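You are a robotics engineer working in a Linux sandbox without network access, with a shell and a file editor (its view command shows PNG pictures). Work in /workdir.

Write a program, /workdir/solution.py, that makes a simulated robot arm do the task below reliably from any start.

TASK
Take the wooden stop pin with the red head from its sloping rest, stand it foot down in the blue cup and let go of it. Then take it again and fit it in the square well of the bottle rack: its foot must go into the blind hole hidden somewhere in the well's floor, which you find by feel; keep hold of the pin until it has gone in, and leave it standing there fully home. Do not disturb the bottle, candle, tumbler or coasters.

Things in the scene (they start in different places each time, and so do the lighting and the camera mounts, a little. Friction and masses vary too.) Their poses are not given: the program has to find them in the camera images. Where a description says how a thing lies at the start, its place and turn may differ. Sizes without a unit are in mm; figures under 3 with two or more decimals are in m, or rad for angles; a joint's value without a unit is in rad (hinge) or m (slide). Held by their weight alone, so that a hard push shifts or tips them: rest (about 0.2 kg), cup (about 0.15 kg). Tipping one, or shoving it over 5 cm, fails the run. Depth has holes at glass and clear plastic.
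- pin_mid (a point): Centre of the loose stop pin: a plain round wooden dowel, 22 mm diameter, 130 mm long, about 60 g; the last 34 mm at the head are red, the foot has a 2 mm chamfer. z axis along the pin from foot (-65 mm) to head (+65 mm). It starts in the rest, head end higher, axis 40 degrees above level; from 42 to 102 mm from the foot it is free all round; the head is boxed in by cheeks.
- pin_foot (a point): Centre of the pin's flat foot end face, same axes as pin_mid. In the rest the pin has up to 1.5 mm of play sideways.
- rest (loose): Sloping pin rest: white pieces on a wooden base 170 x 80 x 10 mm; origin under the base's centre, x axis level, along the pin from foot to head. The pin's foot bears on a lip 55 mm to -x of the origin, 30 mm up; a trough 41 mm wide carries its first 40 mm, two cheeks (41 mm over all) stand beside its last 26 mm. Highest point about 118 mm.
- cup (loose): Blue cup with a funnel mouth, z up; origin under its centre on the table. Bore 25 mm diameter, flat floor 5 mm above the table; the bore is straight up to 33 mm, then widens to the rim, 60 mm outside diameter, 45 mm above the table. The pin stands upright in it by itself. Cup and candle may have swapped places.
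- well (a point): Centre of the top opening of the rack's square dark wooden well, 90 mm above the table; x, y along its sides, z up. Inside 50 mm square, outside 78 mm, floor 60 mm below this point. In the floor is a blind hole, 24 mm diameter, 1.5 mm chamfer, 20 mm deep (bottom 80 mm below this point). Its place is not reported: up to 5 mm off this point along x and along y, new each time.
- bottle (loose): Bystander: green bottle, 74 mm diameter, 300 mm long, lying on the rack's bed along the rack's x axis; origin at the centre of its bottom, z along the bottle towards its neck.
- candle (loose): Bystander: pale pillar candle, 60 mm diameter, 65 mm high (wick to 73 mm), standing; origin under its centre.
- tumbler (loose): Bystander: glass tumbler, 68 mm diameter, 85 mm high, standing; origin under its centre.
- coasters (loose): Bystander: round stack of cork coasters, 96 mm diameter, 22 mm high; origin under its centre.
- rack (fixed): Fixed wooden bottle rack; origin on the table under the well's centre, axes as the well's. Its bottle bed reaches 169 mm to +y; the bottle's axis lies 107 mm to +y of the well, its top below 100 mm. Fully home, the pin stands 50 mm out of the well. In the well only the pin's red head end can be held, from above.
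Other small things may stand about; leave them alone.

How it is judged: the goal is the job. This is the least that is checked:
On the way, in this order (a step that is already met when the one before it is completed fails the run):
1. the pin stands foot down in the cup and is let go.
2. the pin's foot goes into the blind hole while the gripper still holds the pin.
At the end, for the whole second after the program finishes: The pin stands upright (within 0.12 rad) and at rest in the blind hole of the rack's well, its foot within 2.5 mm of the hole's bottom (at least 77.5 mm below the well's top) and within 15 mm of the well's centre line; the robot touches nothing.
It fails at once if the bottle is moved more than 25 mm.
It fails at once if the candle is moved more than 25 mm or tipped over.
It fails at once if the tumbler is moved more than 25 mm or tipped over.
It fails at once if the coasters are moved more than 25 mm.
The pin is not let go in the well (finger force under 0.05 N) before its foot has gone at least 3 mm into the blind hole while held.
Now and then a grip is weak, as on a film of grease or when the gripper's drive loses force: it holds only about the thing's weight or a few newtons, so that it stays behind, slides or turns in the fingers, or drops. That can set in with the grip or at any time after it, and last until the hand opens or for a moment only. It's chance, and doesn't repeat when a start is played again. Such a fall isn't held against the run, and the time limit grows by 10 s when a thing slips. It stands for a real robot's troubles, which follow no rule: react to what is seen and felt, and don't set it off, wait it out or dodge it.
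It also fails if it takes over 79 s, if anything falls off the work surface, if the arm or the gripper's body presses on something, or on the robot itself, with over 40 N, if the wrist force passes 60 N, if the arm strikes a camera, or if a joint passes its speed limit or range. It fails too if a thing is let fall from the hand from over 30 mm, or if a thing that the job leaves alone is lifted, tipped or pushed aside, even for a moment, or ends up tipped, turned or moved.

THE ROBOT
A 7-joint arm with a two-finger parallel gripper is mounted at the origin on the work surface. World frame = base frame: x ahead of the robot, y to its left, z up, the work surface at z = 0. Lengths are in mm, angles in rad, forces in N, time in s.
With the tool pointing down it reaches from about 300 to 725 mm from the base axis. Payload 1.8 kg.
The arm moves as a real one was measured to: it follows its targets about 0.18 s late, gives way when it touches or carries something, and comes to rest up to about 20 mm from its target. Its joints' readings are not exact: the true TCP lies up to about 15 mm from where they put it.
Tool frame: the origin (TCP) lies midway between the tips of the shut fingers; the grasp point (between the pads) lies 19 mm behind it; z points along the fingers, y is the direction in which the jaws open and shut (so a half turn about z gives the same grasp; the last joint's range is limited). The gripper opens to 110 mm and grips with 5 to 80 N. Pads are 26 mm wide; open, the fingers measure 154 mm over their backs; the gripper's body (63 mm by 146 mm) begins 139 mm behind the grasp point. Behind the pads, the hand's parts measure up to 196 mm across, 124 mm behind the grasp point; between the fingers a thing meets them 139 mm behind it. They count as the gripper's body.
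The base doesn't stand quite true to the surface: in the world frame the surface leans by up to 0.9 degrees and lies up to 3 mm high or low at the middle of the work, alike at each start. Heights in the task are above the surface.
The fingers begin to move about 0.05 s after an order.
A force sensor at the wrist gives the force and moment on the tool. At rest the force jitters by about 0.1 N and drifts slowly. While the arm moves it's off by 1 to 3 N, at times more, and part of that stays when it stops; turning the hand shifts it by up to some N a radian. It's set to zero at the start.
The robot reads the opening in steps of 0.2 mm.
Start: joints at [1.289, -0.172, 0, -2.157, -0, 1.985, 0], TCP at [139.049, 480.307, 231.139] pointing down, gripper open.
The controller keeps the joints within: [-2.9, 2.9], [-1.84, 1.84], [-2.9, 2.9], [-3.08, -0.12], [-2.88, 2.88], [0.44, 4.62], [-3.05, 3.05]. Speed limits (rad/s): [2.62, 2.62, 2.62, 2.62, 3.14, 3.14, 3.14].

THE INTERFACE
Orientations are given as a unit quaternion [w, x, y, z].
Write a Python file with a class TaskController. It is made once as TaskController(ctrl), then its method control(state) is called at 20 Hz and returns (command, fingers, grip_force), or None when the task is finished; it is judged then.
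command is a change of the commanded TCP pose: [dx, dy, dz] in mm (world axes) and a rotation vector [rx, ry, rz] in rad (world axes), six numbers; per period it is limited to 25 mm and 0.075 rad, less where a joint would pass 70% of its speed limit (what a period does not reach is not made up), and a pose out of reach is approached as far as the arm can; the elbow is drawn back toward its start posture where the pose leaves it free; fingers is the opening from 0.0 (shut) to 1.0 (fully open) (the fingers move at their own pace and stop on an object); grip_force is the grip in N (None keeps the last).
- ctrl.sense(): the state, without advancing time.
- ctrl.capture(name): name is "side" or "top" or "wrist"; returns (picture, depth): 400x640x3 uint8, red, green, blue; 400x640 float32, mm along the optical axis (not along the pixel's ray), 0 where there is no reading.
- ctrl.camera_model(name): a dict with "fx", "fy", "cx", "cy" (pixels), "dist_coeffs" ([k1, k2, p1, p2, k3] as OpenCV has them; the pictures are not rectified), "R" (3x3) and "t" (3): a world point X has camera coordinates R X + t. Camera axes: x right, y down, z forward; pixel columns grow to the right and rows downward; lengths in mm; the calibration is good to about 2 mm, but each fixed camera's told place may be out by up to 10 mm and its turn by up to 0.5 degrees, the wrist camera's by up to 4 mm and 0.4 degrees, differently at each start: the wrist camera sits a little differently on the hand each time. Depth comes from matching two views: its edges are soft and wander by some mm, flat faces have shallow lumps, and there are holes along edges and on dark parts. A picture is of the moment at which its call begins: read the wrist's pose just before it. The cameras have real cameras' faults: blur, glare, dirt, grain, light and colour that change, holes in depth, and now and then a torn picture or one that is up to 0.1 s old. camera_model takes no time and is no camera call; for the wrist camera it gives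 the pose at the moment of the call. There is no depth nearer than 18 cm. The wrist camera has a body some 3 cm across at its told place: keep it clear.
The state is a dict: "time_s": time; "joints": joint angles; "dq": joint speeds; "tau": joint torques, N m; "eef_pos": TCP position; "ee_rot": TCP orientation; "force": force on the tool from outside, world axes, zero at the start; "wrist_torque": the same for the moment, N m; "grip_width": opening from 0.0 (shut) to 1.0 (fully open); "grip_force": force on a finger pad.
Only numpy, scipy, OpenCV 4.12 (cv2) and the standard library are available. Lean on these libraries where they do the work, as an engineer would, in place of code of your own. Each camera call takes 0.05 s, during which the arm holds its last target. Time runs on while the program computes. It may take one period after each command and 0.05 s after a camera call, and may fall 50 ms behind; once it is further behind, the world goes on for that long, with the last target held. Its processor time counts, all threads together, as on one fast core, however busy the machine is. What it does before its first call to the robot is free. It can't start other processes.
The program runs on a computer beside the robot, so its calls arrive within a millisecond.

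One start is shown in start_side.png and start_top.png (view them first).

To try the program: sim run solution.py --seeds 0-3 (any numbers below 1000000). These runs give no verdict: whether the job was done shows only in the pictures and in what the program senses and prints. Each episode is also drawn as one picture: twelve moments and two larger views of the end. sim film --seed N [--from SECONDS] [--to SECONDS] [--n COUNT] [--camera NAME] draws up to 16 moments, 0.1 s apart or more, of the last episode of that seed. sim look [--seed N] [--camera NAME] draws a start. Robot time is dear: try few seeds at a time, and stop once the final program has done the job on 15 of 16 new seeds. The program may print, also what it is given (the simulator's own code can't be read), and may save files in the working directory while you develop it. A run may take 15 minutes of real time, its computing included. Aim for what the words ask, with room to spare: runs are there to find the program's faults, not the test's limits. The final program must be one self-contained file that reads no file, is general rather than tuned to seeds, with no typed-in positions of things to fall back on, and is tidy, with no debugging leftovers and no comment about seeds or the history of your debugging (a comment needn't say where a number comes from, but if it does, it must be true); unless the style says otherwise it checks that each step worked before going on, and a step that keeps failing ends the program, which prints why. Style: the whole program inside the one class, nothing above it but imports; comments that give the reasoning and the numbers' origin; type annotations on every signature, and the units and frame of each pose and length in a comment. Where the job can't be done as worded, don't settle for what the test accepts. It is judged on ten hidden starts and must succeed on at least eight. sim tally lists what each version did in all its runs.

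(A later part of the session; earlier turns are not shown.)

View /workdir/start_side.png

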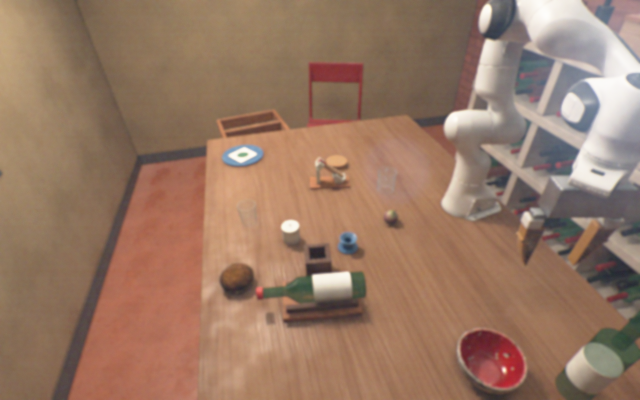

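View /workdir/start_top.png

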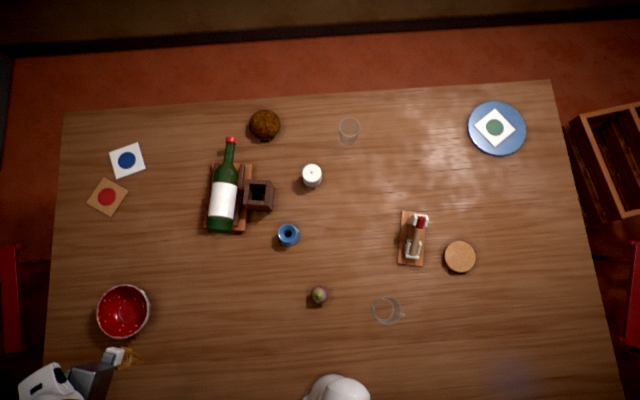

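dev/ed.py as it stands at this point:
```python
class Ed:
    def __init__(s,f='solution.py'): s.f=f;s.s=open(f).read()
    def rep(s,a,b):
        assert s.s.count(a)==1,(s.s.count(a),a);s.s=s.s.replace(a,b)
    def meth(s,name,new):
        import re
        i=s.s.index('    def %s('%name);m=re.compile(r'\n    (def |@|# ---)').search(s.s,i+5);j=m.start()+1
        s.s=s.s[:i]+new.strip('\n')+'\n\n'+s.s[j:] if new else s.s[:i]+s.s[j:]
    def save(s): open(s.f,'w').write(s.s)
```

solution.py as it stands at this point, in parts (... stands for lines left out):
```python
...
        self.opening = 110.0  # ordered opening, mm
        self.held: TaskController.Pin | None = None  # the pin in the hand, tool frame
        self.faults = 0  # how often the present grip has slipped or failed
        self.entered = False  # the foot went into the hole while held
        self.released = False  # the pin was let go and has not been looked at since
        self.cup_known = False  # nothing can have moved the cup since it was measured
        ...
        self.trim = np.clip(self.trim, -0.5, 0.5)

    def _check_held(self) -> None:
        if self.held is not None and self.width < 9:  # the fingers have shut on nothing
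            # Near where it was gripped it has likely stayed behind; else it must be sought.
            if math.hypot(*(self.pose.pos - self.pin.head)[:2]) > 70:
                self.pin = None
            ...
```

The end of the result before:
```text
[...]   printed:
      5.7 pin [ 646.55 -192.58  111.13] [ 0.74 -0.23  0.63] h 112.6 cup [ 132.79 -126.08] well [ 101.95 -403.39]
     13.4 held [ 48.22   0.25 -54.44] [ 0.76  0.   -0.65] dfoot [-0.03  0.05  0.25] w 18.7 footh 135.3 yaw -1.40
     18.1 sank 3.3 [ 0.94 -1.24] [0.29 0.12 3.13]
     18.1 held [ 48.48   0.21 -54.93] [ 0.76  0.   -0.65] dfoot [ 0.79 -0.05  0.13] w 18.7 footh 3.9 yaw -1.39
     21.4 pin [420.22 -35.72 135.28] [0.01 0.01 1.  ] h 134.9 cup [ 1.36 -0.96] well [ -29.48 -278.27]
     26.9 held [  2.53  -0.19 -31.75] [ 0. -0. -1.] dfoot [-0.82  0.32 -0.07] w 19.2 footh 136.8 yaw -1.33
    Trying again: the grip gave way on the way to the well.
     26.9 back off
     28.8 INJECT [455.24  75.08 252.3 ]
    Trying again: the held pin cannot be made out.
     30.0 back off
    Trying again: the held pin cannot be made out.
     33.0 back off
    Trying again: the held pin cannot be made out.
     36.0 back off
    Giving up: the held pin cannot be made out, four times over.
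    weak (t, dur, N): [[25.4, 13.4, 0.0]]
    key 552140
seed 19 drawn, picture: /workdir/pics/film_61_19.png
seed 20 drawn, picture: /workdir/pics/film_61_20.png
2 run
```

```bash
cd /workdir; cat > dev/e12.py <<'E'
from ed import Ed
e=Ed()
e.rep('''        if self.held is not None and self.width < 9:  # the fingers have shut on nothing
''','''        """Raises a setback if the fingers have shut on nothing or have lost touch."""
        self.untouched = self.untouched + 1 if self.pad_force < 0.05 else 0
        if self.held is not None and (self.width < 9 or self.untouched > 8):
''')
e.rep('''        self.entered = False  # the foot''','''        self.untouched = 0  # for how many periods the pads have felt nothing
        self.entered = False  # the foot''')
e.save()
E
python3 dev/e12.py; sed -n 1,470p solution.py
```

```bash
cd /workdir; sleep 1; sed -n '471,$p' solution.py
```

```text
import contextlib
import math
from collections import Counter, deque
from collections.abc import Callable, Generator
from typing import Any, NamedTuple

import cv2
import numpy as np
from scipy.optimize import least_squares
from scipy.spatial.transform import Rotation


class TaskController:
    """Stands the pin in the cup, takes it again by its head and fits it in the well.

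    The top camera says roughly where things are, the wrist camera measures them, and
    the blind hole is found by sliding the pin's foot over the well's floor. The job is
    a generator that yields one command per control period.

    Units are mm, rad, N and s. Points and poses are in the world frame unless a comment
    says tool frame; a "height" is measured from the table's surface.
    """

    Command = tuple[np.ndarray, float, float]
    Steps = Generator[Command, None, Any]

    class Setback(Exception):
        """A step did not work; the job backs off and goes on from what it then sees."""

    class Pose(NamedTuple):
        pos: np.ndarray  # TCP, mm, world
        rot: Rotation  # tool axes to world axes

    class Pin(NamedTuple):
        head: np.ndarray  # centre of the head's end face, mm; world, or tool frame if held
        axis: np.ndarray  # unit vector from foot to head, same frame

    class View(NamedTuple):
        redness: np.ndarray  # per pixel: about 0.1 on wood or white, over 0.4 on the head
        points: np.ndarray  # per pixel, mm, world; NaN where there is no depth
        height: np.ndarray  # per pixel, mm above the table; NaN likewise
        up: np.ndarray  # the table's unit normal, world
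        level: float  # up . X for the points X of the table, mm
        eye: np.ndarray  # the camera's place, mm, world
        axes: np.ndarray  # world axes to camera axes
        name: str

    # The pin, from the task (mm).
    RADIUS, LENGTH, RED = 11.0, 130.0, 34.0
    # Least upward part of the axis of a pin that is taken by its head: between that in the
    # rest (0.64) and that of a pin leaning right across the well (about 0.8).
    STANDING = 0.72
    # Heights from the task (mm).
    CUP_FLOOR, CUP_RIM, WELL_FLOOR, WELL_RIM, HOLE_BOTTOM = 5.0, 45.0, 30.0, 90.0, 10.0
    # Nothing between the stations is higher than the rest, 118 mm (height, mm).
    CLEAR = 138.0
    # The empty hand looks from above the highest a standing pin gets, 160 mm (height, mm).
    LOOKOUT = 180.0
    # Opening round the pin (mm): 12 mm to spare on each side. Grip (N): enough that
    # friction under the foot cannot turn the pin in the pads.
    OPEN, GRIP = 46.0, 50.0

    # The arm's links (modified DH: a in mm, d in mm, sine of the twist) and the distances
    # from joint 7 to the flange and the TCP (mm). They reproduce the reported TCP pose.
    LINKS = ((0, 333, 0), (0, 0, -1), (0, 316, 1), (82.5, 0, 1), (-82.5, 384, -1),
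             (0, 0, 1), (88, 0, 1))
    FLANGE, TOOL = 107.0, 348.3
    LIMITS = np.array([[-2.9, -1.84, -2.9, -3.08, -2.88, 0.44, -3.05],
                       [2.9, 1.84, 2.9, -0.12, 2.88, 4.62, 3.05]])
    # True joint angle less its reading (rad), calibrated for this arm by making wrist
    # views of the table and the cup from many poses agree.
    JOINT_OFFSET = np.array([0.0, 0.002, 0.0057, -0.0063, 0.0248, -0.0075, -0.0044])
    # The arm is a spring at each joint (N m/rad) and one at the flange (N/m, N m/rad),
    # with dry friction (N m); checked or fitted against logged moves and torques.
    JOINT_SPRING = np.diag([40.0, 30.0, 50.0, 25.0, 35.0, 25.0, 10.0])
    FLANGE_SPRING = np.diag([400.0] * 3 + [15.0] * 3)
    FRICTION = np.array([0.7, 1.2, 0.7, 0.95, 0.83, 0.58, 0.5])
    # Joint error (rad) at which friction is cancelled in full; wider for joints 1 and 3,
    # which slide while the elbow drifts and would otherwise ring.
    FRICTION_BAND = np.array([0.008, 0.002, 0.008, 0.002, 0.003, 0.002, 0.003])
    # Joint travel per period (rad) on planned moves: about a third of the speed limits.
    JOINT_STEP = np.array([0.04] * 4 + [0.06] * 3)
    # Place of the wrist camera as its model gives it (mm, tool frame).
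    CAMERA = np.array([82.0, -18.0, -221.0])

    # Height map over the arm's reach: cell (mm), first cell (mm, world x, y), size.
    CELL, CORNER, CELLS = 4.0, np.array([120.0, -720.0]), (190, 360)

    def __init__(self, ctrl: Any) -> None:
        self.ctrl = ctrl
        self.rays: dict[str, np.ndarray] = {}
        self.lens: dict[str, tuple[np.ndarray, np.ndarray]] = {}
        self.mount = np.zeros(3)  # wrist camera's true less told place, mm, tool frame
        # The table near the work in hand: its normal (world) and up . X on it (mm).
        self.up, self.level = np.array([0.0, 0.0, 1.0]), 0.0
        self.opening = 110.0  # ordered opening, mm
        self.held: TaskController.Pin | None = None  # the pin in the hand, tool frame
        self.faults = 0  # how often the present grip has slipped or failed
        self.untouched = 0  # for how many periods the pads have felt nothing
        self.entered = False  # the foot went into the hole while held
        self.released = False  # the pin was let go and has not been looked at since
        self.cup_known = False  # nothing can have moved the cup since it was measured
        self.script = self._job()

    def control(self, state: dict[str, Any]) -> Command | None:
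        self._read(state)
        return next(self.script, None)

    # ------------------------------------------------------------------ the job

    def _job(self) -> Steps:
        """Does whichever step is due, judged from where the pin is and how it is held."""
        self.command = self.reported
        self.path = deque([self.pose] * 6, maxlen=6)  # the last references, oldest first
        self.trim = np.zeros(7)  # the servo's integrator, in units of each joint's friction
        setbacks: Counter[str] = Counter()
        surveyed = stood = False
        while True:
            try:
                if not surveyed:
                    yield from self._survey()
                    surveyed = True
                if self.held is None:
                    pin, view = yield from self._find_pin()
                    if self.entered and self._stands_at(pin, self.well, self.HOLE_BOTTOM):
                        print("Done: the pin stands fully home in the hole.")
                        return
                    if self._stands_at(pin, self.cup, self.CUP_FLOOR):
                        stood = self.cup_known = True
                        self.cup = pin.head - (self.LENGTH + self.CUP_FLOOR) * self.up
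                    elif self.released:
                        self.released = False
                        raise self.Setback("the pin is not standing where it was let go")
                    self.released = False
                    if not self.cup_known:  # if this view shows it, that saves a trip
                        with contextlib.suppress(self.Setback):
                            self.cup, self.cup_known = self._measure_cup(view), True
                    yield from self._pick(pin, view)
                # The well needs a firm grip on the head; the cup is the place to get one.
                if stood and self._grip_suits_well():
                    yield from self._fit_in_well()
                else:
                    yield from self._stand_in_cup()
            except self.Setback as setback:
                setbacks[str(setback)] += 1
                if setbacks[str(setback)] > 3:
                    print(f"Giving up: {setback}, four times over.")
                    return
                print(f"Trying again: {setback}.")
                yield from self._back_off()

    def _survey(self) -> Steps:
        """Finds the stations from above, then measures the well and the cup close up."""
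        top = self._view("top")
        relief = self._relief(top)
        self.up, self.level = top.up, top.level
        self.well, _ = self._match(top, relief, "well")  # mm, world, on the table
        self.cup, _ = self._match(top, relief, "cup")  # likewise
        rest, heading = self._match(top, relief, "rest")
        self.clutter = self._clutter(top)
        self._calibrate_mount()

        view = yield from self._look(self.well + self.WELL_RIM * self.up, 0.0)
        seen = self._measure_well(view)
        # The top camera's place is out by up to 10 mm; the well shows by how much.
        shift = seen - self.well
        self.well, self.cup = seen, self.cup + shift
        self.clutter += shift
        # In the rest the foot is 55 mm behind the origin, 30 mm up; the pin rises at 40 degrees.
        turn = Rotation.from_euler("z", heading)
        axis = turn.apply([math.cos(0.698), 0.0, math.sin(0.698)])
        # Where the loose pin is expected (world).
        self.pin = self.Pin(rest + shift + turn.apply([-55, 0, 30]) + self.LENGTH * axis, axis)
        yield from self._find_cup()

    def _find_cup(self) -> Steps:
        yaw = float(np.clip(self._yaw_at(self.pose), -1.2, 1.2))
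        # With the pin in the hand, look from aside so that it does not hide the cup.
        aside = [0.0, 0.0, 0.0] if self.held is None else [-10.0, -90.0, 0.0]  # mm, tool frame
        view = yield from self._look(self.cup + self._attitude(yaw).apply(aside), yaw)
        self.cup, self.cup_known = self._measure_cup(view), True

    def _find_pin(self) -> Steps:
        """Returns the loose pin (world) and the wrist view in which it was measured."""
        for _ in range(6):
            if self.pin is None:
                self.pin = yield from self._search_for_pin()
            spot = self._along(self.pin, 65)  # the camera goes over this point (mm, world)
            if not 280 < math.hypot(*spot[:2]) < 760:
                raise self.Setback("the pin lies out of reach")
            yaw = self._yaw_at(self.pose)
            if self.pin.axis @ self.up > self.STANDING:  # from right above, its head would hide its tilt
                spot = spot + self._attitude(yaw).apply([70.0, -18.0, 0.0])
            elif self.pin.axis @ self.up > 0.3:
                yaw = math.atan2(self.pin.axis[1], self.pin.axis[0])
            view = yield from self._look(spot, yaw)
            pin = self._fit_pin(view, self.pin, False) or self._detect_pin(view)
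            expected, self.pin = self.pin, pin
            # Trust only a close look, and a pin on the table only once it has stopped rolling.
            if pin is not None and (np.linalg.norm(pin.head - expected.head)
                                    < (20 if pin.axis @ self.up > 0.3 else 4)):
                return pin, view
        raise self.Setback("the pin cannot be measured")

    def _search_for_pin(self) -> Steps:
        """Returns the pin (world) after it has fallen. Looks from where the hand is, then
        from high over the work area, then with the arm drawn aside for the top camera."""
        self.opening = 110.0
        for place in (None, (440.0, 0.0, 300.0), (250.0, 400.0, 300.0)):  # TCP, mm, world
            if place is not None:
                yield from self._move(self.Pose(np.array(place), self._attitude(0.0)))
            yield from self._hold()
            for name in ("wrist", "top"):
                pin = self._detect_pin(self._view(name))
                if pin is not None:
                    return pin
        raise self.Setback("the pin is nowhere to be seen")

    def _pick(self, pin: Pin, view: View) -> Steps:
        """Grips the pin (world) and lifts it clear."""
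        grasp, entry = self._plan_grasp(pin, view)
        self.opening = self.OPEN
        yield from self._travel(self.Pose(grasp.pos + entry, grasp.rot))
        yield from self._move(grasp, speed=70, settle=0.8)
        for _ in range(3):
            self.opening = 0.0
            yield from self._hold(9)
            if not 13 < self.width < 24:  # the soft pads give by up to 7 mm
                raise self.Setback("the fingers did not close on the pin")
            if self.pad_force > 0.5 * self.GRIP:
                break
            self.opening = self.OPEN  # the pads report a feeble grip: take another
            yield from self._hold(6)
        else:
            raise self.Setback("the gripper has no strength")
        # The jaws centre the pin in their own plane, y = 0 of the tool frame.
        held = self._to_tool(pin)
        self.held = self.Pin(held.head * [1, 0, 1], self._unit(held.axis * [1, 0, 1]))
        self.faults, self.entered = 0, False
        # A standing or leaning pin has to leave its bore along its own axis.
        way = pin.axis if pin.axis @ self.up > self.STANDING else self.up
        # High enough for the foot to clear everything even if the pin swings down.
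        hang = np.linalg.norm(self._along(self.held, 0))
        rise = (self.CLEAR + hang - self._height(grasp.pos)) / (way @ self.up)
        yield from self._move(self.Pose(grasp.pos + rise * way, grasp.rot), speed=150)

    def _stand_in_cup(self) -> Steps:
        if not self.cup_known:
            yield from self._find_cup()
        yaw = yield from self._bring_over(self.cup, self.CUP_FLOOR)
        self.cup_known = False
        yield from self._move(self._upright(self.cup, self.CUP_RIM + 2, yaw), 90, 0.8)
        # Light and short: the cup is held by its weight alone.
        yield from self._feel_down(self.cup, self.CUP_FLOOR, yaw, push=2.5, reach=5.0)
        yield from self._let_go()

    def _fit_in_well(self) -> Steps:
        yaw = yield from self._bring_over(self.well, self.HOLE_BOTTOM)
        if not self._grip_suits_well():
            self.faults += 2  # enough to send it back to the cup for a fresh grip
            raise self.Setback("the grip gave way on the way to the well")
        yield from self._move(self._upright(self.well, self.WELL_FLOOR + 8, yaw), 90, 1.0)
        # The hole is up to 7 mm off centre; the walls leave the pin 14 mm.
        yield from self._feel_down(self.well, self.HOLE_BOTTOM, yaw, push=3.5, reach=11.0)
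        self.entered = True
        # Seat it: a harder push gets past any rubbing in the bore.
        yield from self._sink(self._foot(), self.HOLE_BOTTOM, yaw, 7.0)
        yield from self._let_go()

    def _grip_suits_well(self) -> bool:
        """Whether the head is held firmly, and shallowly enough that the finger tips stay
        10 mm above the well's rim when the pin is home."""
        return bool(self.faults < 2 and self.pad_force > 0.5 * self.GRIP
                    and self.held.axis[2] < -math.cos(0.4)
                    and self.held.head[2] < -12 and np.linalg.norm(self.held.head) < 40)

    def _bring_over(self, place: np.ndarray, floor: float) -> Steps:
        """Holds the pin upright over place (mm, world) and returns the hand's yaw.

        floor is the height (mm) the foot will go down to; the hand needs room there.
        """
        self.level = float(self.up @ place)  # heights are truest from the table right there
        for _ in range(3):
            yaws = math.atan2(place[1], place[0]) + np.radians(np.arange(-120, 121, 15))
            poses = [self._upright(place, floor, yaw) for yaw in yaws]
            yaw = yaws[self._choose(poses, self.clutter, margin=35.0)]
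            yield from self._travel(self._upright(place, self.CLEAR, yaw))
            yield from self._hold()
            self._watch_grip()
            if self._to_world(self.held).axis @ self.up > math.cos(0.15):
                return yaw
        raise self.Setback("the pin keeps turning in the fingers")

    def _feel_down(self, place: np.ndarray, bottom: float, yaw: float, push: float,
                   reach: float) -> Steps:
        """Works the foot down to the height bottom (mm) in a bore that is up to reach (mm)
        from place (mm, world), pressing with about push (N).

        Chamfers or funnel let the foot sink as it nears the bore, so sinking as far as it
        will and spiralling from there, in turn, leads it in.
        """
        yield from self._hold(3)
        self.tare, spot = self.force, place  # the sensor's reading without contact (N, world)
        for _ in range(6):
            yield from self._sink(spot, bottom, yaw, push)
            # A hand that slides down the pin feels just like a pin that goes in, so look.
            self._watch_grip()
            if self._height(self._foot()) < bottom + 6:
                return
            self._check_footing(place, reach)
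            if not (yield from self._spiral(place, reach, yaw, push)):
                break
            spot = self._foot()
        self.faults += 1
        raise self.Setback("the pin's foot found no way in")

    def _check_footing(self, place: np.ndarray, reach: float) -> None:
        """Ends the feeling about, within reach (mm) of place (mm, world), if the pin has
        been knocked askew or the grip cannot drag its foot."""
        if (self._to_world(self.held).axis @ self.up < math.cos(0.08)
                or math.hypot(*(self._foot() - place)[:2]) > reach + 5):
            raise self.Setback("the pin turned in the fingers")
        if self.faults > 1 or self.pad_force < 0.5 * self.GRIP:
            self.faults += 1
            raise self.Setback("the grip gave way while feeling for the bore")

    def _sink(self, spot: np.ndarray, bottom: float, yaw: float, push: float) -> Steps:
        """Lowers the foot at spot (mm, world) until push (N) moves it no further or it is
        past the height bottom (mm)."""
        self._rebase()
        height = lowest = self._height(self._foot())
        stalled = 0
        for _ in range(100):
            load, actual = self.force - self.tare, self._height(self._foot())
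            upward = load @ self.up
            if actual < lowest - 0.5:
                lowest, stalled = actual, 0
            if stalled > 5 or actual < bottom - 5:
                return
            # Give way to a sideways force beyond the sensor's noise: it points to the bore.
            side = load - upward * self.up
            spot = spot + 0.15 * self._unit(side) * np.clip(np.linalg.norm(side) - 1.0, 0.0, 3.0)
            if upward > 1.5:  # touching: press by force, as a lower target would also skid it
                height, stalled = actual, stalled + 1
                yield self._servo(self._upright(spot, height, yaw), push, np.zeros(3))
            else:
                height -= 1.1  # 22 mm/s
                yield self._servo(self._upright(spot, height, yaw))

    def _spiral(self, place: np.ndarray, reach: float, yaw: float, push: float) -> Steps:
        """Slides the foot outward under push (N), within reach (mm) of place (mm, world).
        Returns whether it dipped."""
        self._rebase()
        centre, effort, angle, periods = self._foot(), push, 0.0, 0
        level = self._height(centre)
        # 4 mm between turns, as the two chamfers catch the foot within 4.5 mm.
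        while (radius := 4.0 * angle / math.tau) < reach + 2:
            periods += 1
            if periods % 60 == 0:  # in a weak grip the pin swivels and its foot stays put
                self._watch_grip()
                self._check_footing(place, reach)
            height = self._height(self._foot())
            if height < level - 1.0:
                return True
            angle += 0.55 / max(1.5, radius)  # 11 mm/s
            offset = centre + radius * np.array([math.cos(angle), math.sin(angle), 0.0]) - place
            offset *= reach / max(math.hypot(*offset[:2]), reach)
            load = self.force - self.tare
            upward = load @ self.up
            # The effort makes up for joint friction, so that the sensor reads the push.
            effort = float(np.clip(effort + 0.1 * (push - upward), 0.0, push + 3))
            yield self._servo(self._upright(place + offset, height, yaw), effort,
                              load - upward * self.up)
        return False

    def _let_go(self) -> Steps:
        """Opens the fingers and withdraws upward."""
        self.pin, self.held, self.released = self._to_world(self.held), None, True
        # Take the load off first, or the soft arm would lurch as the fingers open.
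        self._rebase()
        here = self.pose
        for _ in range(4):
            yield self._servo(here)
        self.opening = self.OPEN
        yield from self._hold(5)
        rise = self.LOOKOUT - self._height(here.pos)
        yield from self._move(self.Pose(here.pos + rise * self.up, here.rot), speed=150)

    def _back_off(self) -> Steps:
        """After a setback, rises straight up to where the hand can move freely."""
        self._rebase()
        self.cup_known = False
        if self.held is None:
            self.opening = max(self.opening, self.OPEN)
            yield from self._hold()
            rise = self.LOOKOUT - self._height(self.pose.pos)
        else:
            rise = self.CLEAR - self._height(self._foot())
        target = self.Pose(self.pose.pos + max(0.0, rise) * self.up, self.pose.rot)
        try:
            yield from self._move(target, speed=150)
        except self.Setback as setback:
            print(f"While backing off: {setback}.")
            self._rebase()

    # ------------------------------------------------------------------ planning

    def _plan_grasp(self, pin: Pin, view: View) -> tuple[Pose, np.ndarray]:
        """Returns a grasp on the pin (world) and the way back out of it (mm, world)."""
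        poses, costs = [], []
        if pin.axis @ self.up > self.STANDING:
            # Standing: along the axis, tips 32 mm down the head, 18 mm above the well.
            for yaw in self._yaw(self.pose.rot) + np.radians(np.arange(-180, 180, 30)):
                lean = Rotation.align_vectors(pin.axis, self.up)[0]
                poses.append(self.Pose(self._along(pin, 98), lean * self._attitude(yaw)))
                costs.append(0.0)
            entry = 50 * pin.axis
        else:
            # Lying: across the middle, where the rest leaves it free and its weight has no
            # lever, the hand leaning toward the head. The angle between hand and pin is
            # the tilt needed later at the cup; 50 degrees is upright at the rest.
            over = self._unit(self.up - (self.up @ pin.axis) * pin.axis)
            for angle in np.radians([50, 60, 70]):
                for station in (67, 55, 80, 92, 105):
                    for skew in (0.0, -0.25, 0.25):
                        z = -math.cos(angle) * pin.axis - math.sin(angle) * over
                        x = math.sin(angle) * pin.axis - math.cos(angle) * over
                        rot = Rotation.from_rotvec(skew * self.up) * Rotation.from_matrix(
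                            np.column_stack([x, np.cross(z, x), z]))
                        # Tips 14 mm past the axis, or as far as the table lets them go.
                        spot = self._along(pin, station)
                        room = self._height(spot) - 2.0 - 12.5 * abs(x @ self.up)
                        past = min(14.0, room / abs(z @ self.up))
                        poses.append(self.Pose(spot + past * rot.apply([0, 0, 1]), rot))
                        costs.append(0.6 * (angle - 0.87) + abs(station - 67) / 100
                                     + abs(skew) + 0.3 * max(0.0, 3.0 - past))
            entry = None
        # Obstacles: all but the table, the pin, the hand and the stray points along edges.
        jump = cv2.morphologyEx(np.nan_to_num(view.height, nan=-99), cv2.MORPH_GRADIENT,
                                np.ones((2, 2), np.uint8))
        near = view.points[::2, ::2][((view.height > 6) & (jump < 10))[::2, ::2]]
        near = near[(self._gap(near, pin) > 4) & (self._height(near) < self.CLEAR)
                    & (np.linalg.norm(near - self._along(pin, 65), axis=1) < 220)]
        glass = self.clutter[self.glass]
        grasp = poses[self._choose(poses, np.vstack([near, glass]), 7.0, np.array(costs))]
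        return grasp, grasp.rot.apply([0, 0, -50]) if entry is None else entry

    def _choose(self, poses: list[Pose], obstacles: np.ndarray, margin: float,
                costs: np.ndarray | float = 0.0) -> int:
        """Index of the pose that best keeps margin (mm) from obstacles (mm, world), keeps
        the joints off their limits and needs little turning; costs add to that."""
        obstacles = obstacles[np.linalg.norm(obstacles - poses[0].pos, axis=1) < 300]
        turn = np.array([abs(self._yaw_at(p) - self._yaw_at(self.pose)) for p in poses])
        costs = costs + 0.1 * turn
        best, best_cost = None, math.inf
        for index in np.argsort(costs):
            if costs[index] >= best_cost:
                break
            room = self._room(poses[index], obstacles)
            cost = costs[index] + 2 * max(0.0, 1 - room / margin)
            if room < 2.0 or cost >= best_cost:
                continue
            # The hand must also reach the place from which it comes down.
            pose = poses[index]
            start = self._above(self.Pose(pose.pos + pose.rot.apply([0, 0, -50]), pose.rot))
            slack = min(self._joint_slack(pose), self._joint_slack(start))
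            cost += 2 * max(0.0, 1 - slack / 0.4)
            if slack > 0.08 and cost < best_cost:
                best, best_cost = int(index), cost
        if best is None:
```

```text
            raise self.Setback("there is no room for the hand")
        return best

    def _room(self, pose: Pose, obstacles: np.ndarray) -> float:
        """Least distance (mm) from the hand, opened to OPEN, to obstacles (mm, world)."""
        x, y, z = ((obstacles - pose.pos) @ pose.rot.as_matrix()).T  # mm, tool frame
        x, y = abs(x), abs(y)
        back = self.OPEN / 2 + np.clip(2 - 0.45 * z, 2, 43)  # the fingers taper to their tips
        # Boxes round the fingers, the gripper's body and the wrist, sized from the task.
        boxes = ((x - 13, np.maximum(y - back, self.RADIUS - y), z),
                 (x - 32, y - 98, z + 140), (x - 100, y - 60, z + 200))
        return min(float(np.linalg.norm(np.maximum(box, 0), axis=0).min(initial=1e3))
                   for box in boxes)

    def _joint_slack(self, pose: Pose) -> float:
        """How far (rad) the joints are from a limit or a singular posture at pose."""
        bearing = math.atan2(pose.pos[1], pose.pos[0])
        # Joint 3 stays at 0, where the controller draws the elbow.
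        joints = np.array([bearing, 0.0, 0.0, -2.1, 0.0, 2.1, bearing - self._yaw_at(pose)])
        for _ in range(20):
            frames = self._frames(joints)
            error = self._twist(self._tcp(frames), pose)
            if np.linalg.norm(error) < 2e-3:
                # The arm is stretched out at joint 4 = -0.47. Toward joint 6 = pi, joints 5
                # and 7 line up and must swing fast: unwelcome, but not ruled out.
                wrist = max(0.1, min(2.8 - joints[5], 1.7 - abs(joints[4])))
                return min(np.min([joints - self.LIMITS[0], self.LIMITS[1] - joints]),
                           -0.7 - joints[3], wrist)
            jacobian = self._jacobian(frames, self.TOOL) * [1, 1, 0, 1, 1, 1, 1]
            step = jacobian.T @ np.linalg.solve(jacobian @ jacobian.T + 1e-3 * np.eye(6), error)
            joints += step / max(1.0, abs(step).max() / 0.4)
        return -1.0

    def _upright(self, place: np.ndarray, height: float, yaw: float) -> Pose:
        """The pose that holds the pin upright, foot height (mm) over place (mm, world)."""
        rot = self._attitude(yaw) * Rotation.align_vectors([0.0, 0.0, -1.0], self.held.axis)[0]
        foot = place + (height - self._height(place)) * self.up
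        return self.Pose(foot - rot.apply(self._along(self.held, 0)), rot)

    def _attitude(self, yaw: float) -> Rotation:
        """The hand pointing square at the table, its x axis (the camera's side) at yaw."""
        lean = Rotation.from_rotvec(np.cross([0.0, 0.0, 1.0], self.up))
        return lean * Rotation.from_euler("ZX", [yaw, math.pi])

    # ------------------------------------------------------------------ motion

    def _look(self, point: np.ndarray, yaw: float) -> Steps:
        """Returns a wrist view from over point (mm, world), with the hand at yaw."""
        rot = self._attitude(yaw)
        height = self.LOOKOUT if self.held is None else self.CLEAR - 15 + self.LENGTH
        pos = point + (height - self._height(point)) * self.up - rot.apply(self.CAMERA * [1, 1, 0])
        pos[:2] *= np.clip(math.hypot(*pos[:2]), 330, 680) / math.hypot(*pos[:2])
        yield from self._travel(self.Pose(pos, rot))
        yield from self._hold()
        view = self._view("wrist")
        self.up, self.level = view.up, view.level
        return view

    def _travel(self, target: Pose) -> Steps:
        """Goes to target, staying above everything until it is over it."""
        above = self._above(target)
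        if (abs(target.rot.apply([0, 0, 1]) @ self.up) < math.cos(0.5)
                and abs(self._yaw_at(target) - self._yaw_at(self.pose)) > 0.35):
            # Turn first and tilt after: tilting while the hand still faces away from the
            # base would swing the wrist through its singular posture.
            upright = self.Pose(above.pos, self._attitude(self._yaw(target.rot)))
            yield from self._move(upright, settle=30.0)
        if above is not target:
            yield from self._move(above)
        yield from self._move(target)

    def _above(self, pose: Pose) -> Pose:
        """pose, raised if need be until the finger tips clear everything."""
        shortfall = self.CLEAR - self._height(pose.pos)
        return pose if shortfall < 15 else self.Pose(pose.pos + shortfall * self.up, pose.rot)

    def _move(self, target: Pose, speed: float = 250.0, settle: float = 6.0) -> Steps:
        """Moves straight to target at a mean speed (mm/s), until the TCP is within settle (mm)."""
        start, tare = self.path[-1], self.force
        # Yaw is turned apart from tilt, so that joint 7 never takes the way past its stop.
        first, last = self._yaw_at(start), self._yaw_at(target)
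        base = Rotation.from_euler("z", -first) * start.rot
        tilt = (Rotation.from_euler("z", -last) * target.rot * base.inv()).as_rotvec()
        turn = math.hypot(last - first, np.linalg.norm(tilt))  # made at 1 rad/s
        periods = 20 * (0.3 + max(np.linalg.norm(target.pos - start.pos) / speed, turn))

        def pose_at(period: float) -> TaskController.Pose:
            share = (1 - math.cos(math.pi * min(1.0, period / periods))) / 2
            rot = (Rotation.from_euler("z", first + share * (last - first))
                   * Rotation.from_rotvec(share * tilt) * base)
            return self.Pose(start.pos + share * (target.pos - start.pos), rot)

        clock = 0.0
        while clock < periods + 30:
            # Slow down where the joints would have to hurry: the hand strays if they do.
            travel = self._joint_travel(self._twist(self.path[-1], pose_at(clock + 1)))
            clock += 1 / np.clip((travel / self.JOINT_STEP).max(), 1.0, 5.0)
            yield self._servo(pose_at(clock))
            # Motion alone upsets the sensor by up to 3 N, at times more.
            if np.linalg.norm(self.force - tare) > 10:
                raise self.Setback("the hand bumped into something")
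            # The arm arrives about four periods after its reference.
            error = self._twist(self.pose, target)
            miss = 1000 * np.linalg.norm(error[:3])
            if clock > periods + 3 and miss < settle:
                return
            if clock > periods + 7 and miss > 3:
                # Friction cannot explain this: the controller's target is not where it was
                # thought to be, as happens when it cuts a command short.
                self.command = self._shifted(self.command, -0.12 * error)
        if miss > settle + 4:
            raise self.Setback("the hand did not reach its place")

    def _joint_travel(self, step: np.ndarray) -> np.ndarray:
        """How far (rad) each joint's target goes for a step (m, rad, world) of the command."""
        lead = np.linalg.pinv(self._jacobian(self.frames, self.TOOL), 0.02) @ self._twist(
            self.reported, self.command)
        jacobian = self._jacobian(self._frames(self.joints + lead), self.TOOL)
        return abs(np.linalg.pinv(jacobian, 0.02) @ step)

    def _hold(self, periods: int = 4) -> Steps:
        """Leaves the command alone; four periods still the arm and outlast a stale picture."""
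        for _ in range(periods):
            self._check_held()
            yield np.zeros(6), self.opening / 110, self.GRIP

    def _rebase(self) -> None:
        """Makes the present pose the reference, so that the arm stops pressing."""
        self.path.extend([self.pose] * 6)
        self.trim = np.clip(self.trim, -0.5, 0.5)

    def _check_held(self) -> None:
        """Raises a setback if the fingers have shut on nothing or have lost touch."""
        self.untouched = self.untouched + 1 if self.pad_force < 0.05 else 0
        if self.held is not None and (self.width < 9 or self.untouched > 8):
            # Near where it was gripped it has likely stayed behind; else it must be sought.
            if math.hypot(*(self.pose.pos - self.pin.head)[:2]) > 70:
                self.pin = None
            self.held = None
            raise self.Setback("the pin slipped out of the fingers")

    def _servo(self, reference: Pose, push: float | None = None,
               drag: np.ndarray | None = None) -> Command:
        """One period of tracking reference.

        Friction would leave the soft arm up to 8 mm short, so the command is offset by
        just what makes its springs supply the missing torques. With push (N) the height
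        is left free and the hand presses down; drag (N, world) is the sideways force on
        the pin's foot, most of which is cancelled so that the foot keeps to its path.
        """
        self._check_held()
        self.path.append(reference)
        jacobian = self._jacobian(self.frames, self.TOOL)
        flange = self._jacobian(self.frames, self.FLANGE)
        inverse = np.linalg.pinv(jacobian, 0.02)
        # The arm should now be where the reference was 4.4 periods ago (m, rad).
        error = self._twist(self.pose, self.path[1]) - 0.4 * self._twist(self.path[0], self.path[1])
        velocity = 20 * self._twist(self.path[2], self.path[3])
        torque = 2.0 * flange[2]  # the arm sags as under 2 N at the flange
        if push is not None:
            error[:3] -= (error[:3] @ self.up) * self.up
            velocity[:3] -= (velocity[:3] @ self.up) * self.up
            lever = (self._foot() - self.pose.pos) / 1000
            force = -push * self.up - 0.7 * drag
            torque += jacobian.T @ np.r_[force, np.cross(lever, force)]
        lag, rate = inverse @ error, inverse @ velocity
        if abs(rate).max() < 0.15:  # integrate only when slow: at speed the lag is dynamic
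            self.trim = np.clip(self.trim + 0.045 * np.clip(lag / 0.003, -1, 1), -1.5, 1.5)
        # Cancelling somewhat less than all the friction cannot make the arm hunt.
        sliding = np.clip(rate / 0.035 + lag / self.FRICTION_BAND, -1, 1)
        torque += self.FRICTION * (0.83 * sliding + self.trim)
        spring = self.JOINT_SPRING + flange.T @ self.FLANGE_SPRING @ flange
        cap = np.repeat([0.005, 0.02], 3)
        offset = (jacobian @ np.linalg.solve(spring, torque) + 0.4 * np.clip(error, -cap, cap)
                  + self._twist(self.pose, self.reported))
        step = self._twist(self.command, self._shifted(reference, offset))
        # Stay inside the controller's limits per period, so that its target stays known.
        step /= max(1.0, np.linalg.norm(step[:3]) / 0.024, np.linalg.norm(step[3:]) / 0.072,
                    self._joint_travel(step).max() / 0.08)
        self.command = self._shifted(self.command, step)
        return np.r_[1000 * step[:3], step[3:]], self.opening / 110, self.GRIP

    def _read(self, state: dict[str, Any]) -> None:
        self.reported = self.Pose(np.array(state["eef_pos"], float),
                                  Rotation.from_quat(state["ee_rot"], scalar_first=True))
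        self.joints = state["joints"] + self.JOINT_OFFSET
        self.frames = self._frames(self.joints)
        self.pose = self._tcp(self.frames)
        self.force = np.array(state["force"], float)  # N, world
        self.width = 110 * state["grip_width"]  # mm
        self.pad_force = state["grip_force"]  # N

    # ------------------------------------------------------------------ seeing

    def _view(self, name: str) -> View:
        """Takes a picture, puts its points in the world frame and finds the table."""
        self._read(self.ctrl.sense())
        model = self.ctrl.camera_model(name)
        picture, depth = self.ctrl.capture(name)
        if name not in self.rays:
            matrix = np.array([[model["fx"], 0, model["cx"]], [0, model["fy"], model["cy"]],
                               [0, 0, 1]])
            self.lens[name] = matrix, np.array(model["dist_coeffs"], float)
            pixels = np.dstack(np.meshgrid(np.arange(640), np.arange(400))).astype(np.float32)
            flat = cv2.undistortPoints(pixels.reshape(-1, 1, 2), *self.lens[name])
            self.rays[name] = np.dstack([flat.reshape(400, 640, 2), np.ones_like(depth)])
        axes = np.array(model["R"], float)
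        eye = -axes.T @ model["t"]
        if name == "wrist":  # its model rests on the joints' readings: use the true hand
            mend = self.pose.rot * self.reported.rot.inv()
            eye = (self.pose.pos + mend.apply(eye - self.reported.pos)
                   + self.pose.rot.apply(self.mount))
            axes = axes @ mend.as_matrix().T
        depth = np.where(depth > 0, depth, np.nan)
        points = cv2.transform(self.rays[name] * depth[..., None], np.c_[axes.T, eye])

        # The table is the plane that most points near z = 0 share.
        sample = points[::5, ::5].reshape(-1, 3).astype(float)
        sample = sample[abs(sample[:, 2]) < 35]
        if len(sample) < 300:
            raise self.Setback("the table is not in the picture")
        terms = np.c_[sample[:, :2], np.ones(len(sample))]
        plane = np.array([0.0, 0.0, np.median(sample[:, 2])])
        for gate in (15, 8, 4, 3, 3):
            kept = abs(sample[:, 2] - terms @ plane) < gate
            plane = np.linalg.lstsq(terms[kept], sample[kept, 2], rcond=None)[0]
        up = self._unit(np.r_[-plane[:2], 1.0])
        level = float(plane[2] * up[2])

        # Wood runs evenly from red through green to blue; the head lacks green.
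        smooth = cv2.GaussianBlur(picture.astype(np.float32), (0, 0), 1.0)
        redness = cv2.transform(smooth, np.array([[1.0, -2.0, 1.0]])) / (smooth[..., 0] + 20)
        return self.View(redness, points, cv2.transform(points, np.r_[up, -level][None]),
                         up, level, eye, axes, name)

    def _project(self, view: View, points: np.ndarray) -> np.ndarray:
        """Pixels (column, row) of points (mm, world)."""
        return cv2.projectPoints(points.reshape(-1, 1, 3), cv2.Rodrigues(view.axes)[0],
                                 -view.axes @ view.eye, *self.lens[view.name])[0][:, 0]

    def _calibrate_mount(self) -> None:
        """Finds how the wrist camera sits from the open fingers, whose shape is known."""
        points = self._view("wrist").points[190:300].reshape(-1, 3)
        x, y, z = ((points - self.pose.pos) @ self.pose.rot.as_matrix()).T  # mm, tool frame
        errors = []
        for side in (-1, 1):
            finger = (abs(x) < 25) & (abs(side * y - self.width / 2 - 7) < 18) & (z > -60) & (z < 10)
            pad = finger & (abs(x) < 6) & (z > -35) & (z < -8)
            if pad.sum() > 20:  # glare can blank one of them
                # The face toward the camera lies 12 mm from the fingers' middle.
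                errors.append([np.percentile(x[finger], 90) - 12.0,
                               np.median(y[pad]) - side * self.width / 2, 0.0])
        if not errors:
            raise self.Setback("the wrist camera does not see the fingers")
        self.mount -= np.mean(errors, axis=0)

    def _relief(self, view: View) -> np.ndarray:
        """Height map (mm) of a view; NaN where nothing was seen."""
< truncated lines 259-387 >
...   rise = np.linspace(-0.5, 1.0, 900)
        spin = np.arange(900) * math.pi * (3 - math.sqrt(5))
        axes = np.c_[np.sqrt(1 - rise ** 2)[:, None] * np.c_[np.cos(spin), np.sin(spin)], rise]
        focal = self.lens[view.name][0][0, 0]
        for patch in self._head_patches(view):
            points = view.points[patch[:, 1], patch[:, 0]]
            points = points[np.isfinite(points[:, 0])]
            if len(points) < 8:
                continue
            face = np.median(points, axis=0).astype(float)
            area = len(patch) * ((face - view.eye) @ view.axes[2] / focal) ** 2  # mm^2
            centre = face + 9 * self._unit(face - view.eye)  # of the red part
            if not (150 < area < 1400 and 5 < centre @ view.up - view.level < 160):
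                continue
            # The right direction finds the pin's surface just in front of its axis.
            tried = axes[(centre - 113 * axes) @ view.up - view.level > -8]
            stations = centre - tried[:, None] * np.array([25, 40, 55, 70, 85, 100])[:, None]
            pixels = np.clip(np.rint(self._project(view, stations)), 0, [639, 399]).astype(int)
            seen = view.points[pixels[:, 1], pixels[:, 0]].reshape(stations.shape)
            ahead = (np.linalg.norm(stations - view.eye, axis=2)
                     - np.linalg.norm(seen - view.eye, axis=2))
            off_axis = np.linalg.norm(np.cross(seen - centre, tried[:, None]), axis=2)
            hits = (ahead > 4) & (off_axis < self.RADIUS + 4)
            # A shaft hidden behind its own head counts for less than one that is seen.
            scores = (hits * np.where(ahead < 28, 1.0, 0.65) - (ahead < 0)
                      + 0.3 * np.isnan(ahead)).mean(axis=1)
            if len(tried) and scores.max() > 0.55:
                axis = self._unit(tried[scores > scores.max() - 0.01].mean(axis=0))
                if axis @ view.up > math.cos(0.3):  # little shaft shows: upright is likeliest
                    axis = view.up
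                pin = self._fit_pin(view, self.Pin(centre + self.RED / 2 * axis, axis), False)
                if pin is not None:
                    return pin
        return None

    def _watch_grip(self) -> None:
        """Measures the held pin anew and notes whether it has moved in the fingers."""
        pin = self._see_held()
        # The measurement repeats to about 1 mm at the foot, and the pads creep a little.
        self.faults += np.linalg.norm(self._along(pin, 0) - self._along(self.held, 0)) > 5
        self.held = pin

    def _see_held(self) -> Pin:
        """The held pin (tool frame) as the wrist camera sees it."""
        # A picture may be torn, so try again; last, for a head lost in glare, by depth alone.
        for by_colour in (True, True, False):
            view = self._view("wrist")
            self._check_held()
            for guess in self._held_guesses(view):
                pin = self._fit_pin(view, self._to_world(guess), True, by_colour)
                # To be held it must reach the pads, round a point 12 mm behind the tips.
                pads = self.pose.pos + self.pose.rot.apply([0.0, 0.0, -12.0])
                if pin is not None and self._gap(pads[None], pin)[0] < 9:
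                    return self._to_tool(pin)
        raise self.Setback("the held pin cannot be made out")

    def _held_guesses(self, view: View) -> Generator[Pin, None, None]:
        """Yields where the held pin may be (tool frame), the likeliest first."""
        yield self.held
        # It has moved far. The head's width gives its distance, and the shaft must still
        # pass between the pads.
        for patch in self._head_patches(view):
            distance = 2 * self.RADIUS * self.lens["wrist"][0][0, 0] / (np.ptp(patch[:, 0]) + 1)
            ray = self.rays["wrist"][patch[:, 1], patch[:, 0]].mean(axis=0) @ view.axes
            centre = self.pose.rot.inv().apply(view.eye + distance * ray - self.pose.pos)
            if abs(centre[1]) < 10 and np.linalg.norm(centre) < 130:
                for tilt in (math.atan2(centre[0], -14 - centre[2]), 0.0, 0.4, -0.4, 0.8):
                    axis = np.array([math.sin(tilt), 0.0, -math.cos(tilt)])
                    yield self.Pin(centre * [1, 0, 1] + self.RED / 2 * axis, axis)
                return

    def _head_outline(self, view: View, pin: Pin) -> np.ndarray | None:
        """Pixels (column, row) of the convex hull of the red patch at the pin's head."""
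        centre = self._along(pin, self.LENGTH - self.RED / 2)
        pixel = self._project(view, centre)[0]
        scale = self.lens[view.name][0][0, 0] / max((centre - view.eye) @ view.axes[2], 80)  # px/mm
        left, top = np.maximum(pixel - 34 * scale, 0).astype(int)
        right, bottom = np.maximum(pixel + 34 * scale, 0).astype(int)
        redness = view.redness[top:bottom, left:right]
        rows, columns = np.indices(redness.shape)
        core = np.hypot(columns + left - pixel[0], rows + top - pixel[1]) < 10 * scale
        if core.sum() < 10:
            return None
        # Half way from the surroundings to the head puts a blurred edge in its true place.
        head, ground = np.percentile(redness[core], 70), np.percentile(redness, 40)
        if head - ground < 0.08:
            return None
        mask = cv2.morphologyEx((redness > (head + ground) / 2).astype(np.uint8), cv2.MORPH_OPEN,
                                np.ones((3, 3), np.uint8))
        labels = cv2.connectedComponents(mask)[1]
        # A highlight can split the patch, so take every piece that reaches its core.
        rows, columns = np.nonzero(np.isin(labels, labels[core]) & (mask > 0))
        if len(rows) < 10:
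            return None
        return cv2.convexHull(np.c_[columns + left, rows + top].astype(np.int32))[:, 0]

    def _fit_pin(self, view: View, guess: Pin, held: bool, by_colour: bool = True) -> Pin | None:
        """Refines guess (world) on the view; None if the pin is not there.

        The depth gives the shaft. The head's end comes from the depth too if its face is
        seen, and otherwise (nearer than 18 cm, or turned away) from the red outline;
        without by_colour it then stays as guessed.
        """
        scale = self.lens[view.name][0][0, 0] / np.linalg.norm(guess.head - view.eye)  # px/mm
        ends = self._project(view, np.array([guess.head, self._along(guess, 0)]))
        left, top = np.clip(ends.min(axis=0) - 35 * scale, 0, 640).astype(int)
        right, bottom = np.clip(ends.max(axis=0) + 35 * scale, 0, 640).astype(int)
        box = np.s_[top:bottom, left:right]
        cloud = view.points[box][view.height[box] > 5].astype(float)
        jaws = self.pose.rot.apply([0, 1, 0])
        if held:  # leave out the fingers
            cloud = cloud[abs((cloud - self.pose.pos) @ jaws) < 8]
        elif self._height(guess.head) > self.WELL_RIM + 25:  # and a well's walls round a shaft
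            cloud = cloud[(self._height(cloud) > self.WELL_RIM + 4)
                          | (np.linalg.norm((cloud - self.well)[:, :2], axis=1) > 60)]
        across = jaws if held else self._unit(np.cross(guess.axis, [0.3, 1.0, 0.1]))
        sides = np.array([across, np.cross(guess.axis, across)])
        angles = np.arange(16) * math.tau / 16
        circle = np.c_[np.cos(angles), np.sin(angles)]

        def placed(p: np.ndarray) -> TaskController.Pin:
            """p: the head's shift, then the sideways shift of a point 100 mm down (mm)."""
            return self.Pin(guess.head + p[:3], self._unit(guess.axis + p[3:] @ sides / 100))

        def outline_misfit(pin: TaskController.Pin) -> np.ndarray:
            """How far (mm) the head would stick out of its outline, in 16 directions."""
            first = self._unit(np.cross(pin.axis, sides[0]))
            rim = pin.head + self.RADIUS * circle @ np.array([first, np.cross(pin.axis, first)])
            pixels = self._project(view, np.vstack([rim, rim - self.RED * pin.axis]))
            excess = ((pixels @ circle.T).max(axis=0) - (outline @ circle.T).max(axis=0)) / scale
            return np.where(excess > 0, 0.5 * excess, excess)  # glare eats into the outline

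        def residuals(p: np.ndarray) -> np.ndarray:
            pin = placed(p)
            parts = [self._gap(points, pin), 0.03 * p]  # the guess only breaks ties
            if outline is not None:
                parts.append(2 * outline_misfit(pin))
            if held:  # the pads keep the axis near their middle plane
                parts.append((np.array([pin.head, self._along(pin, 50)]) - self.pose.pos) @ jaws)
            return np.concatenate(parts)

        p = np.zeros(5)
        for gate in (10.0, 8.0, 5.0, 2.5):  # mm: only points this near the pin are used
            pin = placed(p)
            # Points well inside the radius can only be on the end face, however far it slid.
            along = (cloud - pin.head) @ pin.axis
            face = along[(np.linalg.norm(np.cross(cloud - pin.head, pin.axis), axis=1) < 7)
                         & (abs(along) < 40)]
            outline = None
            if len(face) > 50 * scale ** 2 and np.ptp(np.percentile(face, [20, 80])) < 4:
                p[:3] += np.median(face) * pin.axis
            elif by_colour and (outline := self._head_outline(view, pin)) is None:
                return None
            points = cloud[abs(self._gap(cloud, placed(p))) < gate]
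            points = points[::max(1, len(points) // 200)]
            p = least_squares(residuals, p, loss="cauchy", max_nfev=12, ftol=2e-3).x

        pin = placed(p)
        tolerance = 0.6 + 0.5 / scale  # mm; the depth gets rougher with distance
        if (len(points) < 40 or np.median(abs(self._gap(points, pin))) > tolerance
                or outline is not None and np.median(abs(outline_misfit(pin))) > tolerance + 0.3):
            return None
        return pin if self._shaft_is_there(view, pin, held) else None

    def _shaft_is_there(self, view: View, pin: Pin, held: bool) -> bool:
        """Tells the pin (world) from other reddish things, such as the rack's boards."""
        marks = np.arange(8, 128, 3)  # mm from the foot
        stations = np.array([self._along(pin, mark) for mark in marks])
        columns, rows = np.clip(np.rint(self._project(view, stations)), 0, [639, 399]).astype(int).T
        seen, redness = view.points[rows, columns], view.redness[rows, columns]
        # It must be above the table and hide what is behind it.
        beyond = np.linalg.norm(seen - view.eye, axis=1) > np.linalg.norm(stations - view.eye, axis=1)
        if beyond.sum() > 3 or (stations @ view.up).min() - view.level < 5:
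            return False
        if held or pin.axis @ view.up > self.STANDING:  # fingers, cup or well may hide it
            return True
        # A lying pin is in plain view, and its head much redder than its shaft.
        wood = marks < self.LENGTH - self.RED
        return bool(np.mean(abs(self._gap(seen[wood], pin)) < 3) > 0.4
                    and np.percentile(redness[~wood], 70) - np.median(redness[wood]) > 0.15)

    # ------------------------------------------------------------------ geometry

    def _stands_at(self, pin: Pin, place: np.ndarray, floor: float) -> bool:
        """Whether the pin (world) stands at place (mm, world) on a floor that high (mm)."""
        offset = self._along(pin, 65) - place
        # The wrist camera gets the head's height to 0.5 mm and the tilt to 0.03 rad.
        return bool(pin.axis @ self.up > math.cos(0.1)
                    and abs((pin.head - place) @ self.up - self.LENGTH - floor) < 2
                    and np.linalg.norm(np.cross(offset, self.up)) < 18)

    def _gap(self, points: np.ndarray, pin: Pin) -> np.ndarray:
        """Signed distances (mm) of points from the pin's surface, both in one frame."""
        offsets = points - self._along(pin, self.LENGTH / 2)
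        along = offsets @ pin.axis
        side = np.linalg.norm(offsets - along[:, None] * pin.axis, axis=1) - self.RADIUS
        end = abs(along) - self.LENGTH / 2
        return np.hypot(np.maximum(side, 0), np.maximum(end, 0)) + np.minimum(np.maximum(side, end), 0)

    def _along(self, pin: Pin, station: float) -> np.ndarray:
        """The point of the axis station (mm) from the foot, in the pin's own frame of use."""
        return pin.head - (self.LENGTH - station) * pin.axis

    def _foot(self) -> np.ndarray:
        """The held pin's foot (mm, world)."""
        return self._along(self._to_world(self.held), 0)

    def _height(self, points: np.ndarray) -> Any:
        return points @ self.up - self.level

    def _to_tool(self, pin: Pin) -> Pin:
        back = self.pose.rot.inv()
        return self.Pin(back.apply(pin.head - self.pose.pos), back.apply(pin.axis))

    def _to_world(self, pin: Pin) -> Pin:
        return self.Pin(self.pose.pos + self.pose.rot.apply(pin.head), self.pose.rot.apply(pin.axis))

    def _yaw(self, rot: Rotation) -> float:
        """The hand's heading, read off its y axis, which stays nearly level."""
        jaws = rot.apply([0, 1, 0])
        return math.atan2(jaws[0], -jaws[1])

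    def _yaw_at(self, pose: Pose) -> float:
        """The hand's heading, counted within the turn that joint 7 covers at that place."""
        bearing = math.atan2(pose.pos[1], pose.pos[0])
        return bearing + math.remainder(self._yaw(pose.rot) - bearing, math.tau)

    def _frames(self, joints: np.ndarray) -> np.ndarray:
        """The seven links' frames (4x4, mm, world)."""
        frames = [np.eye(4)]
        for (a, d, sine), angle in zip(self.LINKS, joints):
            cosine, c, s = 1 - abs(sine), math.cos(angle), math.sin(angle)
            frames.append(frames[-1] @ [[c, -s, 0, a], [s * cosine, c * cosine, -sine, -sine * d],
                                        [s * sine, c * sine, cosine, cosine * d], [0, 0, 0, 1]])
        return np.array(frames[1:])

    def _tcp(self, frames: np.ndarray) -> Pose:
        last = frames[-1]
        return self.Pose(last[:3, 3] + self.TOOL * last[:3, 2], Rotation.from_matrix(last[:3, :3]))

    @staticmethod
    def _jacobian(frames: np.ndarray, reach: float) -> np.ndarray:
        """Joint rates to the twist (m, rad, world) of the point reach (mm) past joint 7."""
        axes, origins = frames[:, :3, 2], frames[:, :3, 3]
        return np.vstack([np.cross(axes, origins[-1] + reach * axes[-1] - origins).T / 1000, axes.T])

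    @staticmethod
    def _twist(start: Pose, end: Pose) -> np.ndarray:
        """Shift (m) and turn (rad) from start to end, world axes."""
        return np.r_[(end.pos - start.pos) / 1000, (end.rot * start.rot.inv()).as_rotvec()]

    def _shifted(self, pose: Pose, twist: np.ndarray) -> Pose:
        return self.Pose(pose.pos + 1000 * twist[:3], Rotation.from_rotvec(twist[3:]) * pose.rot)

    @staticmethod
    def _unit(vector: np.ndarray) -> np.ndarray:
        return vector / max(np.linalg.norm(vector), 1e-9)
```

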